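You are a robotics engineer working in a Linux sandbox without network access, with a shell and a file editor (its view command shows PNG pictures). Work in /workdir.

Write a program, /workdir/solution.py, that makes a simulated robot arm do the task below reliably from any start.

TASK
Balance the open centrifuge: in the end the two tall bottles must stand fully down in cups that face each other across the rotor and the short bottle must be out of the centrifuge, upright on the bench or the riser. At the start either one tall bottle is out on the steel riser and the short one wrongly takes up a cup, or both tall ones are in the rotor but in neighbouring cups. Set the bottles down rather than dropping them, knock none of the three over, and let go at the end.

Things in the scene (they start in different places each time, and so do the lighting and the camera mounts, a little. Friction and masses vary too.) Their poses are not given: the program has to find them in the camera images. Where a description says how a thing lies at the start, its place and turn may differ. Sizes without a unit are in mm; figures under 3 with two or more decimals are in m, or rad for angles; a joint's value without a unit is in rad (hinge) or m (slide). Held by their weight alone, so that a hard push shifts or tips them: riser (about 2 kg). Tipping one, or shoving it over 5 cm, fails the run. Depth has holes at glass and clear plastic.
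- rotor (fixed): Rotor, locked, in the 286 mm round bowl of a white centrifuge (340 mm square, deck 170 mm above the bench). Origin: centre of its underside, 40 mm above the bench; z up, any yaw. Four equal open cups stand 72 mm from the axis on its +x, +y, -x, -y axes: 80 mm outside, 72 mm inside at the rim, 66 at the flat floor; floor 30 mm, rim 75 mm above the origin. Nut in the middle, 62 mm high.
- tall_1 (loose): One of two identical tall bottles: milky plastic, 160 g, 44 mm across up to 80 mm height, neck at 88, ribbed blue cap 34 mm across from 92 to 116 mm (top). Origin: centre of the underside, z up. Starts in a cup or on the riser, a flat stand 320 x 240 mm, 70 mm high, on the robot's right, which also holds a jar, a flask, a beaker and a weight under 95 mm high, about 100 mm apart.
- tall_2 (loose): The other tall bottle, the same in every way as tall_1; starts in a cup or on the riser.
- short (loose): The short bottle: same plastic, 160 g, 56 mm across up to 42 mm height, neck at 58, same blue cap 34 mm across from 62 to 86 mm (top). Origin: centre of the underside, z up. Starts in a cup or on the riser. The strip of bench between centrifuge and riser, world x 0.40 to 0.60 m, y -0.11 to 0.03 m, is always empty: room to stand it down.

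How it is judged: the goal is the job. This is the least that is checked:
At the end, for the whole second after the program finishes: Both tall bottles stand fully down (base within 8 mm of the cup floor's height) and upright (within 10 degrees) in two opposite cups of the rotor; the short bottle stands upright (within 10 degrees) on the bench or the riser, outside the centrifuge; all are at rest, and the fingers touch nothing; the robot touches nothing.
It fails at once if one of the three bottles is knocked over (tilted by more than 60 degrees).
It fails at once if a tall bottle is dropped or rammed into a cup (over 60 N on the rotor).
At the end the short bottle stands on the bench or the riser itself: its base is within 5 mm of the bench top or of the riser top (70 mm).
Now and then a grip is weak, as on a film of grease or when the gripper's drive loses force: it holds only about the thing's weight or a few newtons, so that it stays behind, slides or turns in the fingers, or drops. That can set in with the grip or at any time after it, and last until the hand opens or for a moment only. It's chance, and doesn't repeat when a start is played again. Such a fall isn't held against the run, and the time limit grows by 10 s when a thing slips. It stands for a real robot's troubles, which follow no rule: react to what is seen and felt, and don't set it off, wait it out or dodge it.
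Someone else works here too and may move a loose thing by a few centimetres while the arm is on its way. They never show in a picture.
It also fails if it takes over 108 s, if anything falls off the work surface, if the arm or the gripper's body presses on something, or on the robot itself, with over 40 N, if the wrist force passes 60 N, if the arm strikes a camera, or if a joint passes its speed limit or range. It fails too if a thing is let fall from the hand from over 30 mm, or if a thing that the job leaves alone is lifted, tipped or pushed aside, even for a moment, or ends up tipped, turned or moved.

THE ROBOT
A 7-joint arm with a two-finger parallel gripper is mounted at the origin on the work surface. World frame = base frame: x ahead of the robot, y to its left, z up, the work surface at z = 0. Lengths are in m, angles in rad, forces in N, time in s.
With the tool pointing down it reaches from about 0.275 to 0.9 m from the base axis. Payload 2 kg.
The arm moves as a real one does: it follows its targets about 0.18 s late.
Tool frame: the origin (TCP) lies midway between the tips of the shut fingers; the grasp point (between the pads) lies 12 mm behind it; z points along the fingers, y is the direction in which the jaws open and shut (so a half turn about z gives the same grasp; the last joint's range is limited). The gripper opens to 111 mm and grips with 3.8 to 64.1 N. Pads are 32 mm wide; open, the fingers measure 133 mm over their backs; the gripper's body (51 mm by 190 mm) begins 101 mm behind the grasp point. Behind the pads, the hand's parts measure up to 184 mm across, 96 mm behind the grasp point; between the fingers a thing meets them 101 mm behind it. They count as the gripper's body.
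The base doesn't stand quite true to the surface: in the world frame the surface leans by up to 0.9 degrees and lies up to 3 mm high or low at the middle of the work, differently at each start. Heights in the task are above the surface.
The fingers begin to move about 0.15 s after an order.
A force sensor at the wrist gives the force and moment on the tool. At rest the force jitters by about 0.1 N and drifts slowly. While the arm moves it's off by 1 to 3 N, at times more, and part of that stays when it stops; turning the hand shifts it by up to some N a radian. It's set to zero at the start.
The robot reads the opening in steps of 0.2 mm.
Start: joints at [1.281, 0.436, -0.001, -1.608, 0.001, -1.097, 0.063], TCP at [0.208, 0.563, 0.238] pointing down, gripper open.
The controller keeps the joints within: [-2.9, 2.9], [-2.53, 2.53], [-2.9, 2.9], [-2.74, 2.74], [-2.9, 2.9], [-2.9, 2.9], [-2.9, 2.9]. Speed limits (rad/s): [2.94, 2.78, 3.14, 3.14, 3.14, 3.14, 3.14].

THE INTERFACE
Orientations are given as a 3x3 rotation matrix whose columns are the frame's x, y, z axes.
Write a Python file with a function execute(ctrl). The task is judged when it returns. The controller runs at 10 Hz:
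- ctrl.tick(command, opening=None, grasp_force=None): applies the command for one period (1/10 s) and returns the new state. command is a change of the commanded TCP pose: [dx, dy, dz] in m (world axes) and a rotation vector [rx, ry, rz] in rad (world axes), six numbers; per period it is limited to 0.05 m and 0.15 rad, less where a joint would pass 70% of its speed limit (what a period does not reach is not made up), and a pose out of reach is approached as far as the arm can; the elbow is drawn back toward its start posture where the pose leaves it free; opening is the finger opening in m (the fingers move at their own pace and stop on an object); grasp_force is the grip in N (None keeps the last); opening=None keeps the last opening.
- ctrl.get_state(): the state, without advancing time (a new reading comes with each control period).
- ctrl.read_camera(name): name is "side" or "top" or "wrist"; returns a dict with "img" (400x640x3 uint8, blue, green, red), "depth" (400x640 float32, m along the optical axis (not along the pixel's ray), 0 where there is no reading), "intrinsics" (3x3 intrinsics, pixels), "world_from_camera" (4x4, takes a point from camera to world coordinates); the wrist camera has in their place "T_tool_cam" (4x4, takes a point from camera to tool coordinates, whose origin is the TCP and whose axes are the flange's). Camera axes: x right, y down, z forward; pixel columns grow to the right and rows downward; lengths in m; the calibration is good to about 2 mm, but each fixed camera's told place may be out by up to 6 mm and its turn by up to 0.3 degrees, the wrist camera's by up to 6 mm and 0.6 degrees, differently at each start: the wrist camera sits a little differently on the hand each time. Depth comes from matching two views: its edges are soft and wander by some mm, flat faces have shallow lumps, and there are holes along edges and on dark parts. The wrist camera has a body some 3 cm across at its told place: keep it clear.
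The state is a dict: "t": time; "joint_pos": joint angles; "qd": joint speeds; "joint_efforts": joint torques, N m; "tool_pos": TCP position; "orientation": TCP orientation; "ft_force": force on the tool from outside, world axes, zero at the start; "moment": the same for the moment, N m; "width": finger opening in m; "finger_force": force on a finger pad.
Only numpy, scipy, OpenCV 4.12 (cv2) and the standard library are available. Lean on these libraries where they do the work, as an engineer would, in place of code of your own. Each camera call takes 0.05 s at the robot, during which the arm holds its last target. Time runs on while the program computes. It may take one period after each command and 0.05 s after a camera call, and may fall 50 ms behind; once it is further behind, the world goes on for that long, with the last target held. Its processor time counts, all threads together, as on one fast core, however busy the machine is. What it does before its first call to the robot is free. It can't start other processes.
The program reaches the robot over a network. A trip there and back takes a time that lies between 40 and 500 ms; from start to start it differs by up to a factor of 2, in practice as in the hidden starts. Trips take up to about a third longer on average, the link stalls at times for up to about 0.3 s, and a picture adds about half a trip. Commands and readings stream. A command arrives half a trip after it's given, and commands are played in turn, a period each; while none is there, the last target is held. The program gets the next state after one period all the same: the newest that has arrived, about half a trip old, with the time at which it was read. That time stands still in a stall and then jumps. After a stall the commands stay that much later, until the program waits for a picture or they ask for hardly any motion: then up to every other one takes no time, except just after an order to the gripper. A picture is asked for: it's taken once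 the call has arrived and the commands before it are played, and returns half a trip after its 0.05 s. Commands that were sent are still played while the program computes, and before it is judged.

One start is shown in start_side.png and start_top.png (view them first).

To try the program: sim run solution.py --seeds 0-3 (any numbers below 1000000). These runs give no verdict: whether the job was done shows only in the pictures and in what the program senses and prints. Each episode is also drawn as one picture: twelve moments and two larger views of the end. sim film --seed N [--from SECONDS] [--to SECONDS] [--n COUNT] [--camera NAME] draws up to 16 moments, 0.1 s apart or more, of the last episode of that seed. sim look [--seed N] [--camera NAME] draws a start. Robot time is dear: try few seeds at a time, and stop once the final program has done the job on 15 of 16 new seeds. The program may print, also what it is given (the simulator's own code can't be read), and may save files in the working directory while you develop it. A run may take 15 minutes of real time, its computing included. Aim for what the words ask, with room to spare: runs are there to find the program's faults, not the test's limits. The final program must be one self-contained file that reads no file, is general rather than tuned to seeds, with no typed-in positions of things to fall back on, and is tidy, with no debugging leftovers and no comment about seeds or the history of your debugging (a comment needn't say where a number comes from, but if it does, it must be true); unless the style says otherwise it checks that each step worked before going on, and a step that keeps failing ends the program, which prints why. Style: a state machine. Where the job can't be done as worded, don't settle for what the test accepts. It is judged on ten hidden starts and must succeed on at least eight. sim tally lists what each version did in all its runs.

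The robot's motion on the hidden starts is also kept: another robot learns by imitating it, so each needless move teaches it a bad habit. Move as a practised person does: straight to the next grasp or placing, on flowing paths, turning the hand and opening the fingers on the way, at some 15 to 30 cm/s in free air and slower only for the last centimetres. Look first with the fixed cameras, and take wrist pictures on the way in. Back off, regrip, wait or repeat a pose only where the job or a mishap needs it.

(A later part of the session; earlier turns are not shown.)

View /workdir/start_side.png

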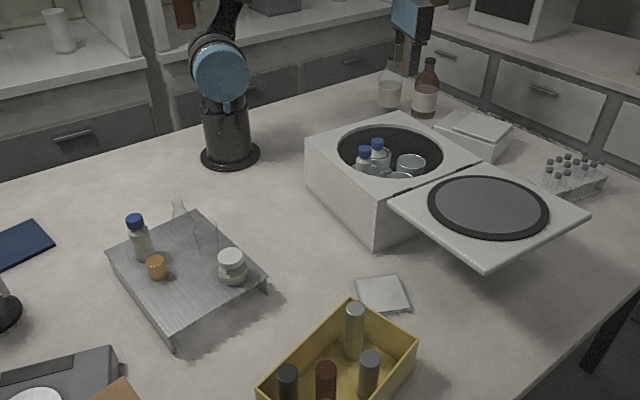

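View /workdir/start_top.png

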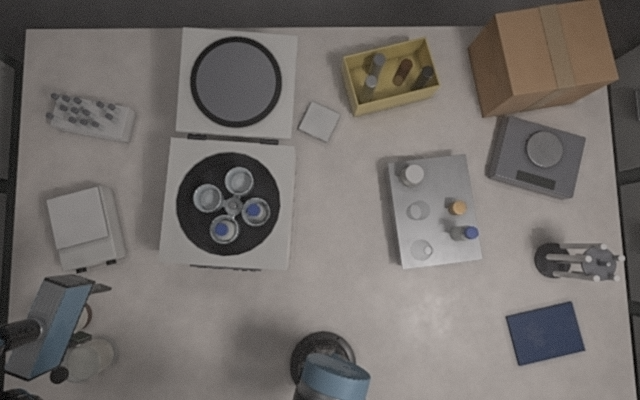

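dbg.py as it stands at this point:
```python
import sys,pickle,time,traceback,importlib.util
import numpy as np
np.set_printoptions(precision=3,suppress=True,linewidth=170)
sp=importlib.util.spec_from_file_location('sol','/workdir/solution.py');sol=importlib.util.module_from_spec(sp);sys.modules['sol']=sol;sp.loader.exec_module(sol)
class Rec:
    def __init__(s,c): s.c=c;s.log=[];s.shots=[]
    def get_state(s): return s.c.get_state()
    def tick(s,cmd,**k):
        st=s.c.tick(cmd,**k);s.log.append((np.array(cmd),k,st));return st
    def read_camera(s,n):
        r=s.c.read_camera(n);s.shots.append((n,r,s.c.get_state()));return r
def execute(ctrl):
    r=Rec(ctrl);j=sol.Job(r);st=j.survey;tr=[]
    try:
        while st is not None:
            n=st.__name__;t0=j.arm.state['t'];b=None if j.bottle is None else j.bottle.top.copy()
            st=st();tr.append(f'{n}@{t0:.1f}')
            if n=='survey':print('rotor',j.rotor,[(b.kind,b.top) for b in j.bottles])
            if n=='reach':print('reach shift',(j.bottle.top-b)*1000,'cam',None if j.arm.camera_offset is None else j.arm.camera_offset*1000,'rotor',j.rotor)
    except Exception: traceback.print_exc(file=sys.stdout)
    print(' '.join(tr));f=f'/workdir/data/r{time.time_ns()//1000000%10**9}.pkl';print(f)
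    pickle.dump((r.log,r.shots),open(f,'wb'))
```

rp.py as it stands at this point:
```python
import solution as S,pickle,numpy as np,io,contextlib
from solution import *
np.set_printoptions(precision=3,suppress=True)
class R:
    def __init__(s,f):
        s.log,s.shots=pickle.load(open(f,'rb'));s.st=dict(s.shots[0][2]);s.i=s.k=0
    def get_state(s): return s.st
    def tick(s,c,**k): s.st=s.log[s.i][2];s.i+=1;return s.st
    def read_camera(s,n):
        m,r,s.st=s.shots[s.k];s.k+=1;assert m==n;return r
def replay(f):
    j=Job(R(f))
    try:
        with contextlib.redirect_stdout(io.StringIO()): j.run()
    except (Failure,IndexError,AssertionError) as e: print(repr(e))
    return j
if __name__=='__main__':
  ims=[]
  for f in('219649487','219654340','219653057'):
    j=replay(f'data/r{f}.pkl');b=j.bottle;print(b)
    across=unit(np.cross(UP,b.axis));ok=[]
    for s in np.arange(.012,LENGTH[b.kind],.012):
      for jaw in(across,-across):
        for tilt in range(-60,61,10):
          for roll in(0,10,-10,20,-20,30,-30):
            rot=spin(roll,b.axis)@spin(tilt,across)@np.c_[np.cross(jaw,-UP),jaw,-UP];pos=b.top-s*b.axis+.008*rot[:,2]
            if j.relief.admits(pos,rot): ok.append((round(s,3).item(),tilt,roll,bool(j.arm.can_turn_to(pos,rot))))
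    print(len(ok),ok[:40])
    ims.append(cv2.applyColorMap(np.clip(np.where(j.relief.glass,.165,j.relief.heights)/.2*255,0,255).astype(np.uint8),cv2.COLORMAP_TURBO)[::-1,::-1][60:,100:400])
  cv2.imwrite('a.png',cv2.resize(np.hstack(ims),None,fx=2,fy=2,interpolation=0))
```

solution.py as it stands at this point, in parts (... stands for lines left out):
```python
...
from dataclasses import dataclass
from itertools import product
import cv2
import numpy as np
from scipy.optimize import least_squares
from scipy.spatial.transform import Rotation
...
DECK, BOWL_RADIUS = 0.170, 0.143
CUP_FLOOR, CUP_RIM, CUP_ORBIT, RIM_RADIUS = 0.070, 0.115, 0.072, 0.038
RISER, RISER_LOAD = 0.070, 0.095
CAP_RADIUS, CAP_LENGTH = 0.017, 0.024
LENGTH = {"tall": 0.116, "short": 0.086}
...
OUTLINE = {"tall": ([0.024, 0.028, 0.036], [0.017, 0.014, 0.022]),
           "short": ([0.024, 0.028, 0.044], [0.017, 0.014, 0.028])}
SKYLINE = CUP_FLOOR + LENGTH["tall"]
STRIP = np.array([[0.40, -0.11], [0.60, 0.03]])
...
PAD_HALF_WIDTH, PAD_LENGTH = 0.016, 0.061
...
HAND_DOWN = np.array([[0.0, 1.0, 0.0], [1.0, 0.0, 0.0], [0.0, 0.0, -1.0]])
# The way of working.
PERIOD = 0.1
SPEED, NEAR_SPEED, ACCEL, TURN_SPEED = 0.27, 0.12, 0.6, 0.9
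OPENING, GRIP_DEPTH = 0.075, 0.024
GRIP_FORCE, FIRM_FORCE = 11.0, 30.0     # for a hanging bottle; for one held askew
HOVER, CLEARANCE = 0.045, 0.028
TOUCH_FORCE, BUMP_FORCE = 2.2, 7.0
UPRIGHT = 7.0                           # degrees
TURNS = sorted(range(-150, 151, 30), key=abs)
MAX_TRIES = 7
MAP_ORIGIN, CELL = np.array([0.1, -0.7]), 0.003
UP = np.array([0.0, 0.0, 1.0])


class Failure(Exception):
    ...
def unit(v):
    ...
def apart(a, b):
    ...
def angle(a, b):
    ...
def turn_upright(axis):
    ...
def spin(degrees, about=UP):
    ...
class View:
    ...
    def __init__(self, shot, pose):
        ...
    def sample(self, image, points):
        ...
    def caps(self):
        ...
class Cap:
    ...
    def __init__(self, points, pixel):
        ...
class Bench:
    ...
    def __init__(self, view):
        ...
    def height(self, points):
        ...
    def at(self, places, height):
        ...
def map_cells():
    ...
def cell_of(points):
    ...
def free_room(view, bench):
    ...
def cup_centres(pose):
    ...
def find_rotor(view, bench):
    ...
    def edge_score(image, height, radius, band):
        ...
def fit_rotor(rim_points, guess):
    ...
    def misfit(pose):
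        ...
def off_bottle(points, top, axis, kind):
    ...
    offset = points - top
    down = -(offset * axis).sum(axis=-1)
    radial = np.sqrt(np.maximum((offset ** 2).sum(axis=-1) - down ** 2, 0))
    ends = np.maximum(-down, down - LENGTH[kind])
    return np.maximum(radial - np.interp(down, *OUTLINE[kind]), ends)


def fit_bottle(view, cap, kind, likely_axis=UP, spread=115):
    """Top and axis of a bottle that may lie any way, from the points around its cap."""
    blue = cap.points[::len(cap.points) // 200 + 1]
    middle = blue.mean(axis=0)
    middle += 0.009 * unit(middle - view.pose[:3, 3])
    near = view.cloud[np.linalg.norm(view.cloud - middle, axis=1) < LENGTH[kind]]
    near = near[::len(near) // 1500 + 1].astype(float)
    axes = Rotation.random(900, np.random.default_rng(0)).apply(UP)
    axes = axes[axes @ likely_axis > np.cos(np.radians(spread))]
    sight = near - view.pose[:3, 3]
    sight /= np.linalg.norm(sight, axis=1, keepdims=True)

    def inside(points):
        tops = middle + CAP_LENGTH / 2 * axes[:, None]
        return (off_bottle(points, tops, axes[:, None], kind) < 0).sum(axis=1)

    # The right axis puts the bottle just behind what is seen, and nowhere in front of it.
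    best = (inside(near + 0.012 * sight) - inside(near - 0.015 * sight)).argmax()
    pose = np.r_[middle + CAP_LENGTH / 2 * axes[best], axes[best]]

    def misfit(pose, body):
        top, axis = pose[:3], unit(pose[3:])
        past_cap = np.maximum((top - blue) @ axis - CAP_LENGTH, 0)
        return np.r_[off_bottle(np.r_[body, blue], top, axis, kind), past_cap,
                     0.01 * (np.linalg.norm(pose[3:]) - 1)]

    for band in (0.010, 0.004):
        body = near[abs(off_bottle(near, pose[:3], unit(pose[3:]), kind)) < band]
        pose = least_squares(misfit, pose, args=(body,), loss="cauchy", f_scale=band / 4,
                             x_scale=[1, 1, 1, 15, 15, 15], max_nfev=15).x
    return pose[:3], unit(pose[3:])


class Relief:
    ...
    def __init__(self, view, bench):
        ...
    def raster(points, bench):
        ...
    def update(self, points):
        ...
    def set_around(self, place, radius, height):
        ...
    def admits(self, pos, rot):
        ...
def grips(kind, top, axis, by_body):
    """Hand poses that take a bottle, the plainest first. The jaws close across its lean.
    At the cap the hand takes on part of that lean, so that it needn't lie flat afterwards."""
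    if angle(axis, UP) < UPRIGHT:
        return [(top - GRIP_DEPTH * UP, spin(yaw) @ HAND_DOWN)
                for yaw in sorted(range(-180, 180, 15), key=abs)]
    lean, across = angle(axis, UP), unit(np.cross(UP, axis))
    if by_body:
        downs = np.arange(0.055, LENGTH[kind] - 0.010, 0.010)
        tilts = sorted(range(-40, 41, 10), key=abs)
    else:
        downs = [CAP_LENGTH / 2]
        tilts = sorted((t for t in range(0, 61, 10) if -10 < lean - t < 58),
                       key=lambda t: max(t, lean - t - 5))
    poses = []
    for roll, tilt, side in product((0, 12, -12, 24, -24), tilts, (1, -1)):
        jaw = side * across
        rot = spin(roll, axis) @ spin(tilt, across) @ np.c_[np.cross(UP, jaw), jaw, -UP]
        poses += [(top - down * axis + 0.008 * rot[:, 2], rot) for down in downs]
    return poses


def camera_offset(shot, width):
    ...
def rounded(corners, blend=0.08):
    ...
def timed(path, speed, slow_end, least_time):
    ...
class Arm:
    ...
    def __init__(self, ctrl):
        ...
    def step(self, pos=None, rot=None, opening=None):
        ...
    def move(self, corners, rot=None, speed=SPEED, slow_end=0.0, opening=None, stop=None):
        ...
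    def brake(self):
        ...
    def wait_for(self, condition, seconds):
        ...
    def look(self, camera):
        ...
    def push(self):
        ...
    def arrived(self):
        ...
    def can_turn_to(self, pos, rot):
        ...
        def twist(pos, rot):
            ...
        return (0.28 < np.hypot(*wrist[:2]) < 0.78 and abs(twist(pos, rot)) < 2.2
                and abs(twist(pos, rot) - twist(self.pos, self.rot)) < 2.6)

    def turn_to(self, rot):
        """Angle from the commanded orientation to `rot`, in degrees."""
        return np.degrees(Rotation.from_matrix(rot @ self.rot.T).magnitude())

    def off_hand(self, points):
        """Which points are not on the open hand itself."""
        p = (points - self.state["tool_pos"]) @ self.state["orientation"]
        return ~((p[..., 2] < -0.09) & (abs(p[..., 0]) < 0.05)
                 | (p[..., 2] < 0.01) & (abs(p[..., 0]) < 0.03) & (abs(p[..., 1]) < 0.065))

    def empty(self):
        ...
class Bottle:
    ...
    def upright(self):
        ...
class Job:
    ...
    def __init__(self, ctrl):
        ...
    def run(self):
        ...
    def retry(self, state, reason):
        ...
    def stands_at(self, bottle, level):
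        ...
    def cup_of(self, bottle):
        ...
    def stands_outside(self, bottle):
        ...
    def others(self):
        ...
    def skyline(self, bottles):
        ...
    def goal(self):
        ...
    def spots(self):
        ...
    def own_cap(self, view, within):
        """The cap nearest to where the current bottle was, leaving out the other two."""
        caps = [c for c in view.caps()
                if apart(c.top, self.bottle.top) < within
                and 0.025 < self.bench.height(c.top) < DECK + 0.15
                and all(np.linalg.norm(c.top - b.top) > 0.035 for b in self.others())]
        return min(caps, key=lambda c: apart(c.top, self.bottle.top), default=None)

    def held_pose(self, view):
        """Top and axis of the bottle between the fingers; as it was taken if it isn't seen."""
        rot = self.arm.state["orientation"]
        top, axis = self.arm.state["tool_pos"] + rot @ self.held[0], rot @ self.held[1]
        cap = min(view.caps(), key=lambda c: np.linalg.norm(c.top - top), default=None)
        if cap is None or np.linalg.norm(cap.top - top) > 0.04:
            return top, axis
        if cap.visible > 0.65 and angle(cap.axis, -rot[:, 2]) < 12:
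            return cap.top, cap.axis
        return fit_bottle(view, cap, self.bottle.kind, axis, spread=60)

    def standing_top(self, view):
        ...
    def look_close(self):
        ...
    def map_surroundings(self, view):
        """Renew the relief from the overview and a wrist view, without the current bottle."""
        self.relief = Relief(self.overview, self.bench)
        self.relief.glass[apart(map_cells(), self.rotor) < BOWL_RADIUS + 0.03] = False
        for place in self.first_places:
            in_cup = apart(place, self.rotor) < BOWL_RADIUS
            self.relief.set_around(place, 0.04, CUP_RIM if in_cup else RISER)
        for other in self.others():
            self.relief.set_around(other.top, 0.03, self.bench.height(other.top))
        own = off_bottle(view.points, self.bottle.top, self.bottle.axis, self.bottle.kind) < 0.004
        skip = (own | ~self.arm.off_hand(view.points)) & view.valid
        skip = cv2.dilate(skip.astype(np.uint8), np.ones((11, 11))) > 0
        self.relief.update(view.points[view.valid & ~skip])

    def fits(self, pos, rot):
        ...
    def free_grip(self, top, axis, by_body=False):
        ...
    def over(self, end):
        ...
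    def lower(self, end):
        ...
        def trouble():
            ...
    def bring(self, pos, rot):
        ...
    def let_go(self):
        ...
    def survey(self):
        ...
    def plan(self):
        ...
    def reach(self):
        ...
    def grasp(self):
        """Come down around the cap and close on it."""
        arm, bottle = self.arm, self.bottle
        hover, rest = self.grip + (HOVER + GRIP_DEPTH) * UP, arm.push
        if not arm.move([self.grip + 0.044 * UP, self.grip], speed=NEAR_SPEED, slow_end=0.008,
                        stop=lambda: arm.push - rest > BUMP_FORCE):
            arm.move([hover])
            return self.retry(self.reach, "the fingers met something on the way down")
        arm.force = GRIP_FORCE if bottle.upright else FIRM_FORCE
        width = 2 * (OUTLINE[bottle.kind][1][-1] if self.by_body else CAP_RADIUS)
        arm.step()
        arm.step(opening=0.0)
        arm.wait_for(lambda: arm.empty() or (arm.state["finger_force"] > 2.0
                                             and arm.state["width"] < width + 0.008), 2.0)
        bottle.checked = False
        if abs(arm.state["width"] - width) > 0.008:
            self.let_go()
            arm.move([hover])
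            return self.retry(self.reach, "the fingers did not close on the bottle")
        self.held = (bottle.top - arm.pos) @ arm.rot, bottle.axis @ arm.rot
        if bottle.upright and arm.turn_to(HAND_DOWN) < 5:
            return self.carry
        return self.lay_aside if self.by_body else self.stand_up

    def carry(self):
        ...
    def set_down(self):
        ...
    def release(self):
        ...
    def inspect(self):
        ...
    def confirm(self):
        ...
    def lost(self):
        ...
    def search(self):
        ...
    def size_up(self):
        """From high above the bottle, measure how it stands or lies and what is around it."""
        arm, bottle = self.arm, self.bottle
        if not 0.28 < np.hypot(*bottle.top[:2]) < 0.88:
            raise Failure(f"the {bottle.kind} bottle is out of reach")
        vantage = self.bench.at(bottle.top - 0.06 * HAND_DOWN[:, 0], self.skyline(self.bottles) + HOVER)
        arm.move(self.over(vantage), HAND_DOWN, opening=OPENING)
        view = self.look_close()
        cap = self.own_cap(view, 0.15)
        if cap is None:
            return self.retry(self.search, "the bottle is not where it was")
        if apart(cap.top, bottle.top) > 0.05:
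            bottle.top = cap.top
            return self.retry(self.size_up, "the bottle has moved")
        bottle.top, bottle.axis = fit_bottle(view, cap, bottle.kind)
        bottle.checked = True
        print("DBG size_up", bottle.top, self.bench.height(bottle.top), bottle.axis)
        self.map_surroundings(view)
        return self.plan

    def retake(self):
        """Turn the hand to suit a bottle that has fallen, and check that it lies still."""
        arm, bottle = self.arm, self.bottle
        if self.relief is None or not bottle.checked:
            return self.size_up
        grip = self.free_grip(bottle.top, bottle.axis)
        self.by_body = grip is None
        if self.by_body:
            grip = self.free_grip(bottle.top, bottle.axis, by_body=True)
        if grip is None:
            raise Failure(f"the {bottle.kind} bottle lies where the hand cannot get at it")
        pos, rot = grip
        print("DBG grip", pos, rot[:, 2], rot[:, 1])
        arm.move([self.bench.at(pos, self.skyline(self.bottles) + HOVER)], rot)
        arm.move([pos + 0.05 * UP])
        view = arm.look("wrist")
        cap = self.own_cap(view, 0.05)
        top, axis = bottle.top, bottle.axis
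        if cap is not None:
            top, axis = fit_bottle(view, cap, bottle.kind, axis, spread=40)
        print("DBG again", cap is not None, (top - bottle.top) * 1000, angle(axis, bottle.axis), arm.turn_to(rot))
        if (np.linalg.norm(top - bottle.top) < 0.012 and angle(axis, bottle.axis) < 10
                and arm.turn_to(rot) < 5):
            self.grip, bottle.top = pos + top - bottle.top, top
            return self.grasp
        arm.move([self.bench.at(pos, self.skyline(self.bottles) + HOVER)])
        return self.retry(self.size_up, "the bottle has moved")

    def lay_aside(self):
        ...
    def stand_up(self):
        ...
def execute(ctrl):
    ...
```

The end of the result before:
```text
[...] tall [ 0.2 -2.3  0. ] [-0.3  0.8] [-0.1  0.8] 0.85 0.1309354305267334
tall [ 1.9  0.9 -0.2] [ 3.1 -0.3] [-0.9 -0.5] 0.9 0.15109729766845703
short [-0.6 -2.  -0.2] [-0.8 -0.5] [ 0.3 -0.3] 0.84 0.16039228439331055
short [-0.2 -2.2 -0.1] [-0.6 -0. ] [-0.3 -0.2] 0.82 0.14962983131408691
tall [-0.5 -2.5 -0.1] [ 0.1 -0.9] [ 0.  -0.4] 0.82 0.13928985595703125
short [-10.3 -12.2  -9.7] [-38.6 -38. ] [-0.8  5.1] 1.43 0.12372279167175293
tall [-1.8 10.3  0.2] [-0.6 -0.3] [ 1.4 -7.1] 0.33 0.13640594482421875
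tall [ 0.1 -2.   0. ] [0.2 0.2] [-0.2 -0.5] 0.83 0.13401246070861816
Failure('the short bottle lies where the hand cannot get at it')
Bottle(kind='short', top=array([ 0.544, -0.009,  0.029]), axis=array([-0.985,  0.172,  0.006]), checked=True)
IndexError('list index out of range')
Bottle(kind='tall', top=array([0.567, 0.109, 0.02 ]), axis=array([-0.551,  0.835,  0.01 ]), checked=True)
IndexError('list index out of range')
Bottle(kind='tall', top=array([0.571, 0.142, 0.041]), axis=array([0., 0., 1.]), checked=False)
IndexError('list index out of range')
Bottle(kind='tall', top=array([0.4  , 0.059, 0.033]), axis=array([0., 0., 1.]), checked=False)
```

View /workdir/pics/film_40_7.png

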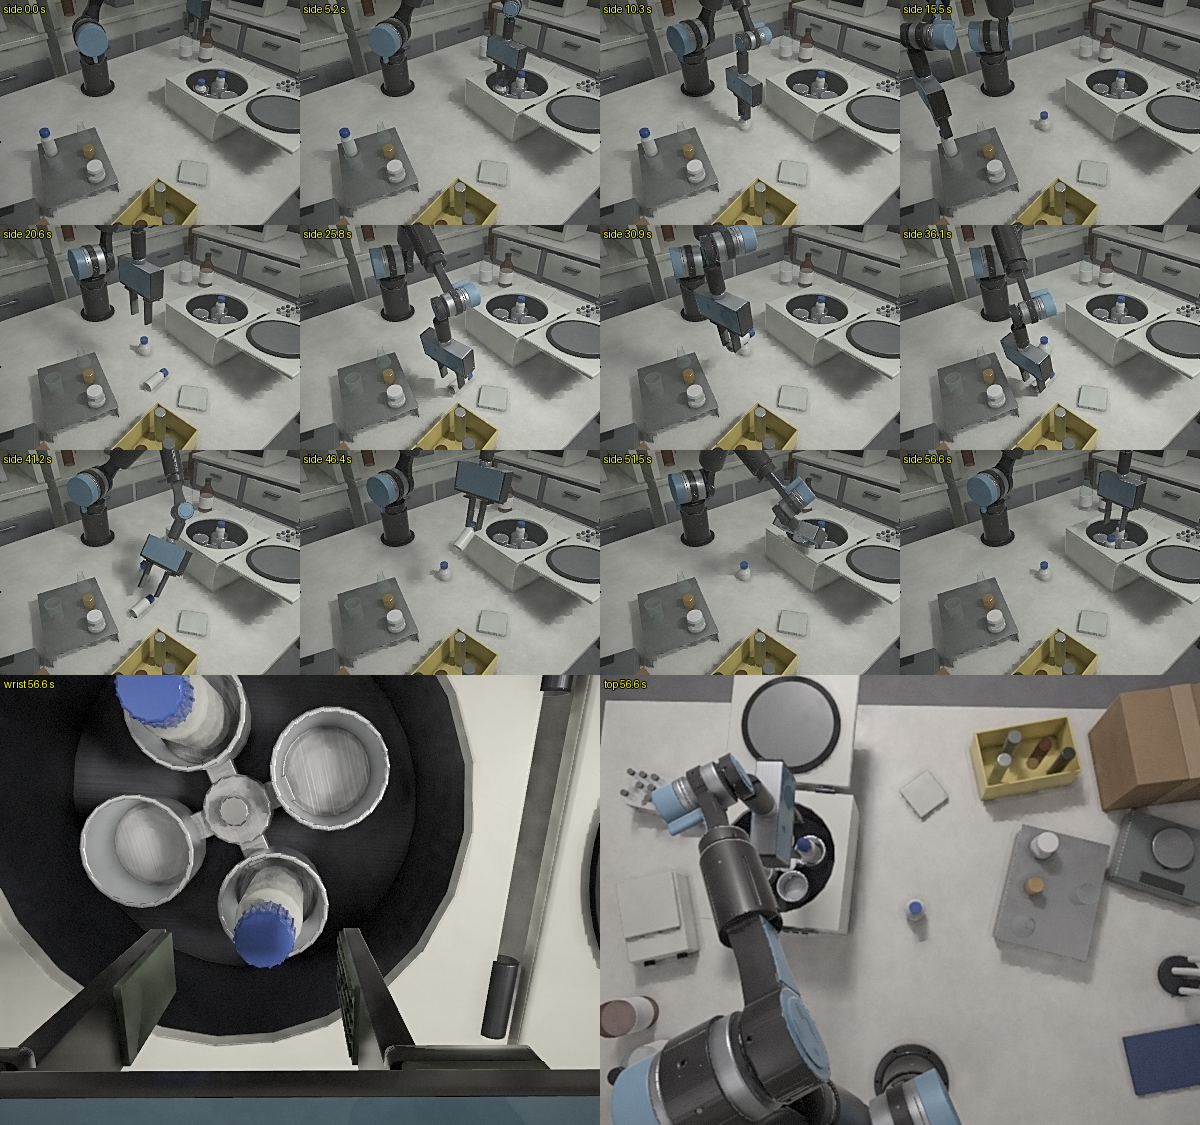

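```bash
cd /workdir; python3 - <<'E'
s=open('solution.py').read()
def rep(a,b):
    global s
    assert s.count(a)==1,a
    s=s.replace(a,b)
rep('def fit_bottle(view, cap, kind, likely_axis=UP, spread=115):','def fit_bottle(cloud, eye, cap, kind, likely_axis, spread):')
rep('''from the points around its cap."""''','''from the points around its cap as seen
    from `eye`. The axis is sought within `spread` degrees of the likely one."""''')
rep("unit(middle - view.pose[:3, 3])","unit(middle - eye)")
rep("near = view.cloud[np.linalg.norm(view.cloud - middle","near = cloud[np.linalg.norm(cloud - middle")
rep("near - view.pose[:3, 3]","near - eye")
rep('''    def held_pose(self, view):''','''    def pose_of(self, view, cap, likely_axis=UP, spread=115):
        """Top and axis of the current bottle, fitted to a wrist view."""
        cloud = view.cloud[~self.arm.on_hand(view.cloud)]
        return fit_bottle(cloud, view.pose[:3, 3], cap, self.bottle.kind, likely_axis, spread)

    def held_pose(self, view):''')
rep("""        if cap.visible > 0.65 and angle(cap.axis, -rot[:, 2]) < 12:""","""        if angle(axis, -rot[:, 2]) < UPRIGHT and cap.visible > 0.65 and angle(cap.axis, axis) < 35:""")
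rep("fit_bottle(view, cap, self.bottle.kind, axis, spread=60)","self.pose_of(view, cap, axis, spread=60)")
rep("fit_bottle(view, cap, bottle.kind)","self.pose_of(view, cap)")
rep("fit_bottle(view, cap, bottle.kind, axis, spread=40)","self.pose_of(view, cap, axis, spread=40)")
a=s.index("    def off_hand");b=s.index("    def empty")
s=s[:a]+'''    def on_hand(self, points):
        """Which points lie on the hand's body or its fingers."""
        p = (points - self.state["tool_pos"]) @ self.state["orientation"]
        x, behind_pad, z = abs(p[..., 0]), abs(p[..., 1]) - self.state["width"] / 2, p[..., 2]
        fingers = (z < 0.005) & (x < 0.025) & (behind_pad > -0.002) & (behind_pad < 0.02)
        return fingers | ((z < -0.08) & (x < 0.05))

'''+s[b:]
rep("~self.arm.off_hand(view.points)","self.arm.on_hand(view.points)")
rep('["finger_force"] > 2.0','["finger_force"] > 0.3')
open('solution.py','w').write(s)
d=open('dbg.py').read()
d=d.replace("            if n=='survey':print(","""            if n=='survey':
                for b_ in j.bottles:
                    if j.cup_of(b_) is None and b_.kind=='tall':
                        a_=b_.top[0]*1e5;b_.top=b_.top+.04*np.array([np.cos(a_),np.sin(a_),0])
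            if n=='survey':print(""")
open('mov.py','w').write(d)
E
python3 - <<'E'
from rp import *
j=replay('data/r219370706.pkl')
for f,i,kind in(('219160545',2,'short'),('219794236',-3,'tall')):
    n,w,s=pickle.load(open(f'data/r{f}.pkl','rb'))[1][i];j.arm.state=s;j.bottle.kind=kind
    T=np.eye(4);T[:3,:3]=s['orientation'];T[:3,3]=s['tool_pos'];v=View(w,T@w['T_tool_cam'])
    c=min(v.caps(),key=lambda c:np.linalg.norm(c.top-s['tool_pos']));t,a=j.pose_of(v,c,UP,60);print(s['t'],(t-s['tool_pos'])*1000,np.degrees(a[:2]))
E
(sim run inj.py --seeds 5,9,10,12,13,16; sim run mov.py --seeds 6,8) 2>&1 | grep -v -e drawn -e printed -e '^    rotor' -e File -e Traceback -e 'raise ' -e 'st=st' -e 'shift \[0. 0. 0'| cut -c1-330
```

```text
AssertionError()
8.9917 [ 1.416 19.052 24.253] [ 0.349 28.959]
49.25 [ 1.143 -6.818 16.996] [-0.468 -0.147]
seed 5: ran (69.08 s, 1.08 s of it while the program computed)
  peaks (forces smoothed over 0.04 s; joint_speed as a share of its limit): {'wrist_N': 17.9, 'joint_speed': 0.32}
    reach shift [ 1.826  3.461 -0.605] cam [ 4.199  2.708 -0.74 ] rotor [0.488 0.355 0.239]
    6.0 s: the bottle slipped out
    reach shift [ 0.062 -0.448 -0.364] cam [ 4.199  2.708 -0.74 ] rotor [0.487 0.355 0.237]
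    DBG place 12.9 inhand [ 0.012 -0.75  23.191] tilt 0.7 end [459.988  -6.25   59.427]
    DBG touch 14.8 dz 0.2 f 11.5
    reach shift [ 3.844 -0.399  0.402] cam [ 4.199  2.708 -0.74 ] rotor [0.487 0.355 0.237]
    INJECT 20.8833 [ 0.473 -0.021  0.303]
    22.2 s: the bottle slipped out
    DBG found wrist [0.569 0.116 0.037] 0.03890225100565738
    DBG size_up [0.569 0.121 0.02 ] 0.022090934731262436 [-0.569  0.822  0.008]
    DBG grip [0.601 0.076 0.012] [ 0.  0. -1.] [-0.822 -0.569  0.   ]
    DBG again True [-1.072  2.981 -1.194] 0.4842537260202794 2.461597129356795e-15
    DBG lay [0.612 0.017 0.01 ] [-0.427 -0.904  0.   ] 120
    DBG touch 42.0 dz 1.0 f 3.7
    43.8 s: the bottle had to be laid aside
    DBG size_up [ 0.589 -0.033  0.019] 0.022783521979617468 [-0.419 -0.908 -0.004]
    DBG grip [ 0.596 -0.018  0.013] [ 0.269  0.584 -0.766] [ 0.908 -0.419  0.   ]
    DBG again True [-0.705  3.683 -1.15 ] 0.8212002472535035 6.940680981451812e-15
    DBG stand [0.561 0.367 0.171] [ 0.443 -0.628 -0.64 ] 60
    DBG place 57.0 inhand [-3.337  4.296 18.062] tilt 0.7 end [560.519 368.651 170.974]
    DBG confirm [-0.078 -0.294 -0.652] 9.351942741187472
    60.2 s: the bottle does not stand on its place
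    DBG place 61.0 inhand [-3.926  5.19  14.503] tilt 0.4 end [561.357 367.547 174.444]
    DBG touch 63.2 dz -0.2 f 2.2
    67.6 s: the centrifuge is balanced
    survey@0.0 plan@0.4 reach@0.4 grasp@3.2 carry@4.9 lost@5.7 reach@6.0 grasp@7.7 carry@9.3 set_down@12.0 release@14.8 plan@15.4 reach@15.4 grasp@17.9 carry@19.6 lost@21.8 search@22.2 size_up@23.1 plan@25.2 reach@25.2 retake@25.2 grasp@31.8 lay_aside@33.4 size_up@43.8 plan@45.5 reach@45.5 retake@45.5 grasp@49.1 stand_up@50.7 se
    /workdir/data/r219921527.pkl
seed 9: ran (56.5 s, 0.59 s of it while the program computed)
  peaks (forces smoothed over 0.04 s; joint_speed as a share of its limit): {'wrist_N': 18.73, 'joint_speed': 0.5}
    reach shift [-5.824  0.857 -0.768] cam [-0.456  3.55  -1.141] rotor [0.556 0.299 1.134]
    INJECT 6.3083 [0.539 0.036 0.266]
    7.3 s: the bottle slipped out
    DBG found side [ 0.598 -0.093  0.041] 0.04039481675979943
    DBG size_up [ 0.599 -0.103  0.028] 0.027256145755489056 [ 0.419 -0.908 -0.003]
    DBG grip [ 0.576 -0.053  0.02 ] [ 0.  0. -1.] [0.908 0.419 0.   ]
    DBG again True [-1.063  0.894 -1.386] 0.996215424497073 3.4206736119976224e-15
    DBG lay [ 0.58  -0.035  0.021] [-0.996  0.091  0.   ] -120
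    DBG touch 23.3 dz -1.8 f 4.7
    24.7 s: the bottle had to be laid aside
    DBG size_up [ 0.526 -0.028  0.028] 0.027436931365024238 [-0.996  0.088  0.003]
    DBG grip [ 0.543 -0.03   0.022] [ 0.64  -0.057 -0.766] [-0.088 -0.996 -0.   ]
    DBG again True [-1.284  1.646 -1.231] 0.7611660687584513 3.002371239999749e-14
    DBG stand [ 0.526 -0.037  0.069] [-0.693 -0.322 -0.645] 30
    DBG place 40.9 inhand [ 5.541  2.578 17.16 ] tilt 0.0 end [526.459 -36.578  67.404]
    DBG touch 42.0 dz 0.8 f 4.5
    reach shift [-2.663 -4.062 -0.245] cam [-0.456  3.55  -1.141] rotor [0.556 0.299 1.134]
    DBG place 51.5 inhand [ 0.399  0.403 24.038] tilt 0.9 end [621.215 267.984 159.469]
    DBG touch 53.0 dz 0.6 f 3.2
    55.1 s: the centrifuge is balanced
    survey@0.0 plan@0.2 reach@0.2 grasp@3.2 carry@4.8 lost@7.0 search@7.3 size_up@8.3 plan@10.5 reach@10.5 retake@10.5 grasp@13.3 lay_aside@14.8 size_up@24.7 plan@28.1 reach@28.1 retake@28.1 grasp@33.0 stand_up@34.6 set_down@40.1 release@42.0 plan@43.5 reach@43.5 grasp@46.5 carry@48.1 set_down@50.9 release@53.0 plan@53.5 inspect
    /workdir/data/r219910638.pkl
seed 10: ran (41.04 s, 0.31 s of it while the program computed)
  peaks (forces smoothed over 0.04 s; joint_speed as a share of its limit): {'wrist_N': 15.79, 'joint_speed': 0.22}
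    reach shift [ 0.949  4.469 -2.413] cam [-3.888 -2.546  2.931] rotor [0.617 0.282 0.501]
    INJECT 6.4833 [0.542 0.162 0.278]
    7.8 s: the bottle slipped out
    DBG found top [0.549 0.137 0.258] 0.25618102339007204
    DBG size_up [0.548 0.14  0.259] 0.256057491052612 [0.022 0.003 1.   ]
    reach shift [0.931 2.932 0.264] cam [-3.888 -2.546  2.931] rotor [0.616 0.281 0.492]
    DBG place 23.6 inhand [-0.713 -0.12  23.048] tilt 1.0 end [514.713   2.12   64.769]
    DBG touch 25.4 dz 0.4 f 10.2
    reach shift [ 2.87  -1.675  1.228] cam [-3.888 -2.546  2.931] rotor [0.616 0.281 0.492]
    DBG place 34.5 inhand [-0.387  0.107 23.092] tilt 1.5 end [679.801 315.174 164.861]
    DBG touch 36.5 dz 0.7 f 4.5
    39.6 s: the centrifuge is balanced
    survey@0.0 plan@0.3 reach@0.3 grasp@3.3 carry@5.1 lost@7.4 search@7.8 size_up@14.1 plan@17.6 reach@17.6 grasp@19.3 carry@21.0 set_down@22.8 release@25.4 plan@26.0 reach@26.0 grasp@28.7 carry@30.4 set_down@33.7 release@36.5 plan@37.1 inspect@37.1
    /workdir/data/r219899667.pkl
seed 12: ran (9.72 s, 0.38 s of it while the program computed)
  peaks (forces smoothed over 0.04 s; joint_speed as a share of its limit): {'wrist_N': 5.14, 'joint_speed': 0.25}
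    reach shift [-1.127 -0.073  4.305] cam [ 1.308  0.71  -3.987] rotor [0.501 0.353 0.651]
    INJECT 4.6833 [0.445 0.317 0.206]
    5.6 s: the bottle slipped out
    DBG found wrist [0.402 0.314 0.164] 0.16463211050043156
    DBG size_up [0.405 0.31  0.165] 0.16491737235254852 [0.313 0.94  0.139]
    sol.Failure: the tall bottle lies where the hand cannot get at it
    survey@0.0 plan@0.2 reach@0.2 grasp@2.7 carry@4.3 lost@5.4 search@5.6 size_up@6.3 plan@8.0 reach@8.0
    /workdir/data/r219879916.pkl
seed 13: ran (11.87 s, 0.44 s of it while the program computed)
  peaks (forces smoothed over 0.04 s; joint_speed as a share of its limit): {'wrist_N': 6.15, 'joint_speed': 0.26}
    reach shift [-2.386  6.808  2.197] cam [-0.441  4.394 -1.742] rotor [0.479 0.373 1.546]
    INJECT 4.825 [0.413 0.378 0.21 ]
    6.5 s: the bottle slipped out
    DBG found side [0.36  0.37  0.182] 0.17765833435305373
    DBG size_up [0.369 0.386 0.17 ] 0.1650562137701731 [0.454 0.877 0.159]
    sol.Failure: the tall bottle lies where the hand cannot get at it
    survey@0.0 plan@0.4 reach@0.4 grasp@2.7 carry@4.4 set_down@5.6 lost@6.5 search@6.5 size_up@8.0 plan@10.0 reach@10.0
    /workdir/data/r219891532.pkl
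seed 16: stopped at 48.33 s: the arm or the gripper's body pressed on something with over 40 N (gripper body/arm wrist3 on centrifuge_c12) (48.33 s, 1.4 s of it while the program computed)
  peaks (forces smoothed over 0.04 s; joint_speed as a share of its limit): {'wrist_N': 39.72, 'joint_speed': 0.38}
    reach shift [1.545 9.507 6.598] cam [-4.313  0.182 -2.494] rotor [0.492 0.318 0.623]
    INJECT 4.6333 [0.454 0.376 0.208]
    5.5 s: the bottle slipped out
    DBG found wrist [0.413 0.382 0.187] 0.18520452946381122
    DBG size_up [0.424 0.373 0.175] 0.1734146929041467 [ 0.756 -0.608  0.24 ]
    DBG grip [0.412 0.384 0.166] [-0.427  0.5   -0.754] [0.574 0.794 0.202]
    DBG again True [ 0.558 -3.783  0.727] 8.196941999868221 1.063269631134691e-14
    DBG stand [0.554 0.358 0.169] [ 0.526 -0.266 -0.808] 0
    DBG place 17.7 inhand [-3.098  4.613 18.078] tilt 12.7 end [552.096 359.758 168.225]
    DBG confirm [ 0.788  0.334 -8.516] 10.632260536569326
    23.1 s: the bottle does not stand on its place
    DBG place 23.8 inhand [-3.434 -0.466 17.396] tilt 9.3 end [554.259 360.21  171.139]
    DBG confirm [ 3.439  1.784 -7.113] 13.454263343551567
    28.6 s: the bottle does not stand on its place
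    DBG place 29.3 inhand [-3.825  1.871 15.648] tilt 10.4 end [554.273 358.447 172.415]
    DBG confirm [ 1.912 -0.548 -8.256] 14.247123024719437
    34.4 s: the bottle does not stand on its place
    DBG place 35.0 inhand [-5.314  2.044 13.074] tilt 10.2 end [555.016 358.313 175.622]
    DBG confirm [ 7.042  0.764 -8.785] 37.09423879874994
    40.2 s: the bottle does not stand on its place
    DBG place 40.9 inhand [-5.497  3.365 10.414] tilt 10.6 end [554.649 357.3   177.169]
    DBG confirm [-6.825 -0.784 -3.344] 35.42842921019492
    45.9 s: the bottle does not stand on its place
    DBG place 46.6 inhand [-4.79   3.165  9.224] tilt 10.9 end [553.973 357.855 177.517]
6 run
seed 6: ran (24.33 s, 0.05 s of it while the program computed)
  peaks (forces smoothed over 0.04 s; joint_speed as a share of its limit): {'wrist_N': 18.84, 'joint_speed': 0.23}
    reach shift [ 2.091  6.885 -6.798] cam [-0.957  3.158 -4.821] rotor [0.462 0.274 0.819]
    DBG place 8.2 inhand [-0.535  0.418 22.773] tilt 0.5 end [550.535  -7.418  66.289]
    DBG touch 9.9 dz -0.2 f 8.2
    reach shift [-31.334  14.454  -2.38 ] cam [-0.957  3.158 -4.821] rotor [0.462 0.274 0.819]
    DBG place 18.4 inhand [-0.452  1.435 23.246] tilt 1.6 end [514.336 222.782 167.744]
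    DBG touch 20.4 dz -0.7 f 2.2
    22.9 s: the centrifuge is balanced
    survey@0.0 plan@0.2 reach@0.2 grasp@3.0 carry@4.7 set_down@7.5 release@9.9 plan@10.4 reach@10.4 grasp@13.0 carry@14.8 set_down@17.6 release@20.4 plan@21.1 inspect@21.1
    /workdir/data/r219955588.pkl
seed 8: ran (24.87 s)
  peaks (forces smoothed over 0.04 s; joint_speed as a share of its limit): {'wrist_N': 22.18, 'joint_speed': 0.23}
    reach shift [-0.389  9.826 -5.709] cam [-2.163 -0.571 -0.843] rotor [0.512 0.222 0.832]
    DBG place 8.9 inhand [ 0.251  0.746 23.474] tilt 0.5 end [459.749 -70.746  62.946]
    DBG touch 10.2 dz 0.7 f 5.4
    reach shift [17.171 35.026  0.388] cam [-2.163 -0.571 -0.843] rotor [0.512 0.222 0.832]
    DBG place 19.4 inhand [-0.405  1.571 22.671] tilt 1.6 end [458.689 269.014 163.663]
    DBG touch 20.9 dz 1.2 f 3.6
    23.4 s: the centrifuge is balanced
    survey@0.0 plan@0.3 reach@0.3 grasp@3.5 carry@5.3 set_down@8.2 release@10.2 plan@10.8 reach@10.8 grasp@13.5 carry@15.4 set_down@18.5 release@20.9 plan@21.5 inspect@21.5
    /workdir/data/r219956970.pkl
2 run
```

```bash
cd /workdir; python3 - <<'E'
import pickle,cv2,numpy as np
ims=[]
for f in('219879916','219891532'): ims.append(pickle.load(open(f'data/r{f}.pkl','rb'))[1][-1][1]['img'])
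import glob
f=[f for f in sorted(glob.glob('data/r*.pkl'))[-8:]];print(f)
cv2.imwrite('a.png',np.hstack(ims))
E
sim film --seed 16 --from 7 --to 30 --n 12 --camera wrist
```

View /workdir/a.png

View /workdir/pics/part_2_16.png

```text
['data/r219794236.pkl', 'data/r219879916.pkl', 'data/r219891532.pkl', 'data/r219899667.pkl', 'data/r219910638.pkl', 'data/r219921527.pkl', 'data/r219955588.pkl', 'data/r219956970.pkl']
picture: /workdir/pics/part_2_16.png
```

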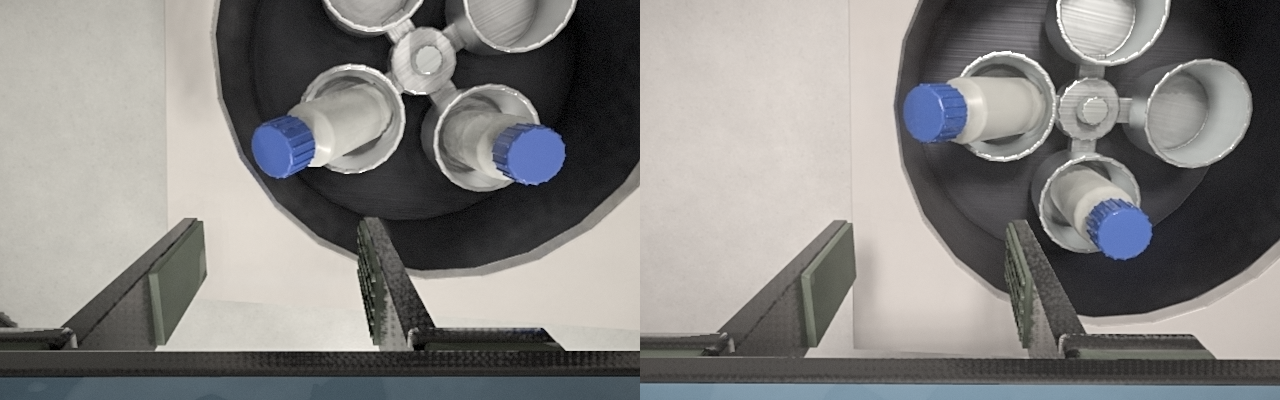

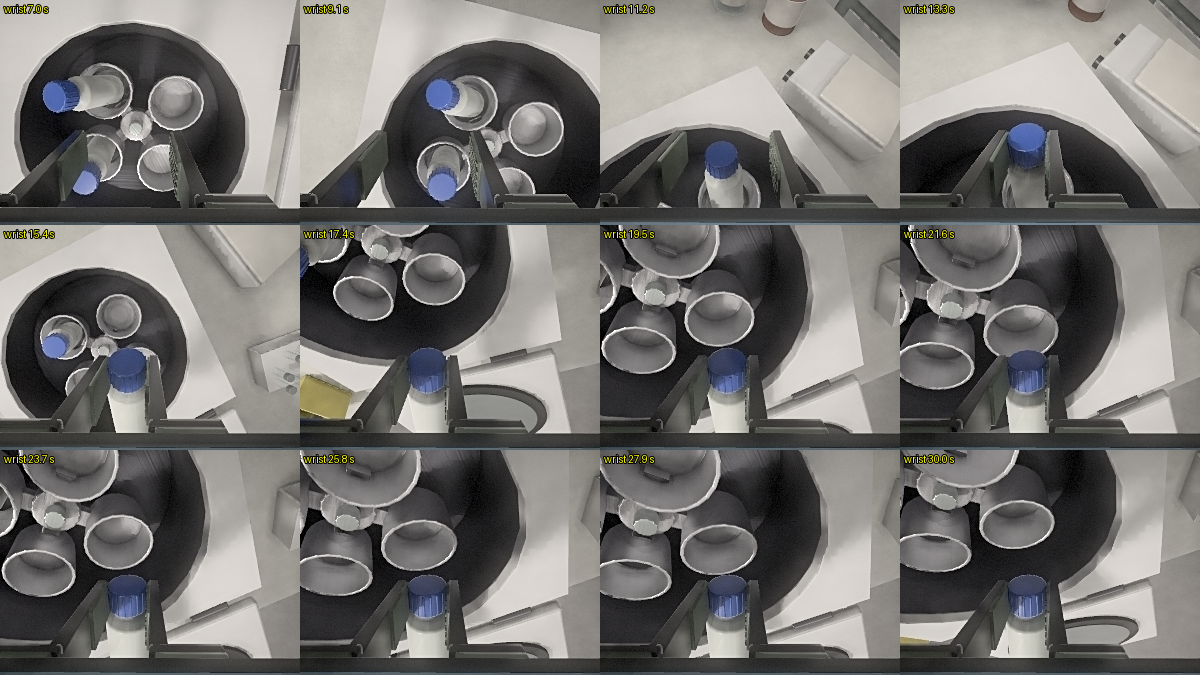

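```bash
cd /workdir; python3 - <<'E'
s=open('solution.py').read()
def rep(a,b):
    global s
    assert s.count(a)==1,a
    s=s.replace(a,b)
a=s.index("def fit_bottle");b=s.index("    def misfit(pose, body)")
s=s[:a]+'''def bottle_surface(kind):
    """Points on an upright bottle, from the middle of its cap, with their normals."""
    downs, radii = OUTLINE[kind]
    rings = [(0.0, 0.008, 0.0, 1.0), (0.012, CAP_RADIUS, 1.0, 0.0),
             (downs[2] - 0.003, radii[2] - 0.003, 0.7, 0.7)]
    rings += [(down, radii[2], 1.0, 0.0) for down in np.arange(downs[2] + 0.005, LENGTH[kind], 0.01)]
    down, radius, outward, upward = np.array(rings).T[..., None, None]
    around = np.array([spin(degrees)[0] for degrees in range(0, 360, 20)])
    points = radius * around + (CAP_LENGTH / 2 - down) * UP
    return points.reshape(-1, 3), (outward * around + upward * UP).reshape(-1, 3)


def fit_bottle(view, cloud, cap, kind, likely_axis, spread):
    """Top and axis of a bottle that may lie any way, within `spread` degrees of the likely axis.
    Of many attitudes, the one that best explains the depth picture is refined on the cloud."""
    eye = view.pose[:3, 3]
    blue = cap.points[::len(cap.points) // 200 + 1]
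    middle = blue.mean(axis=0)
    middle += 0.011 * unit(middle - eye)
    turns = Rotation.random(2000, np.random.default_rng(0)).as_matrix()
    turns = turns[turns[:, :, 2] @ likely_axis > np.cos(np.radians(spread))]
    points, normals = (part @ turns.transpose(0, 2, 1) for part in bottle_surface(kind))
    points += middle
    facing = np.maximum((normals * (eye - points)).sum(axis=-1), 0) ** 2
    beyond = view.sample(view.depth, points) - (points - eye) @ view.pose[:3, 2]
    agreement = np.exp(-(beyond / 0.010) ** 2) - (beyond > 0.02)
    axis = turns[((facing * agreement).sum(axis=1) / facing.sum(axis=1)).argmax(), :, 2]
    pose = np.r_[middle + CAP_LENGTH / 2 * axis, axis]
    near = cloud[np.linalg.norm(cloud - middle, axis=1) < LENGTH[kind]]
    near = near[::len(near) // 4000 + 1].astype(float)

'''+s[b:]
rep("fit_bottle(cloud, view.pose[:3, 3], cap,","fit_bottle(view, cloud, cap,")
rep("""        if askew:
""","""        if askew:
            if angle(-turn @ arm.rot[:, 2], UP) > MAX_TILT:
                raise Failure(f"the {bottle.kind} bottle hangs too far askew to be stood up")
""")
rep("UPRIGHT = 7.0                           # degrees","UPRIGHT, MAX_TILT = 7.0, 60             # degrees, of a bottle and of the hand")
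rep("range(0, 61, 10) if -10 < lean - t < 58","range(0, MAX_TILT + 1, 10) if -10 < lean - t < MAX_TILT - 5")
open('solution.py','w').write(s)
for f in('dbg.py','inj.py','mov.py'):
    d=open(f).read().replace("except Exception:","except BaseException:");open(f,'w').write(d)
E
cat > t6.py <<'E'
from solution import *
import pickle,glob,time
np.set_printoptions(precision=2,suppress=True)
ims=[]
for f in sorted(glob.glob('data/r*.pkl')):
    if not(f>='data/r2196' and f<'data/r21995' or '160545' in f):continue
    log,sh=pickle.load(open(f,'rb'));b=Bench(View(sh[0][1],sh[0][1]['world_from_camera']))
    class C: get_state=lambda s:sh[0][2]
    j=Job(C())
    for n,w,s in sh[2:]:
        if n!='wrist':continue
        T=np.eye(4);T[:3,:3]=s['orientation'];T[:3,3]=s['tool_pos'];v=View(w,T@w['T_tool_cam']);j.arm.state=s
        for c in v.caps():
            h=b.height(c.top);plain=c.visible>.65 and angle(c.axis,UP)<5 and angle(-T[:3,2],UP)<5 and h>.07
            if plain and np.random.rand()>.08 or c.visible<.45 and h>.07 and angle(-T[:3,2],UP)<5: continue
            k='short' if any(x in f for x in('649487','763010','910638','160545','899667')) and (h<.14 or h>.24) or .145<h<.162 or .075<h<.1 else 'tall'
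            j.bottle=Bottle(k,c.top,UP);t=time.time();top,ax=j.pose_of(v,c);dt=time.time()-t
            im=v.img.copy();R=turn_upright(ax).T;p=bottle_surface(k)[0]@R.T+top-.012*ax
            q=(p-v.pose[:3,3])@v.pose[:3,:3]@v.K.T;q=(q[:,:2]/q[:,2:]).astype(int)
            for u in q: cv2.circle(im,tuple(u),1,(0,0,255),-1)
            cx,cy=np.clip(q.mean(0).astype(int),100,[540,300]);im=im[cy-100:cy+100,cx-100:cx+100].copy()
            cv2.putText(im,'%s %.0f %.2f'%(k,angle(ax,UP),dt),(3,14),0,.5,(0,255,0),1);ims.append(im)
print(len(ims))
while len(ims)%9: ims.append(ims[0]*0)
cv2.imwrite('a.png',np.vstack([np.hstack(ims[i:i+9]) for i in range(0,len(ims),9)]))
E
python3 t6.py
```

View /workdir/a.png

```text
46
/workdir/solution.py:259: RuntimeWarning: invalid value encountered in divide
  axis = turns[((facing * agreement).sum(axis=1) / facing.sum(axis=1)).argmax(), :, 2]
```

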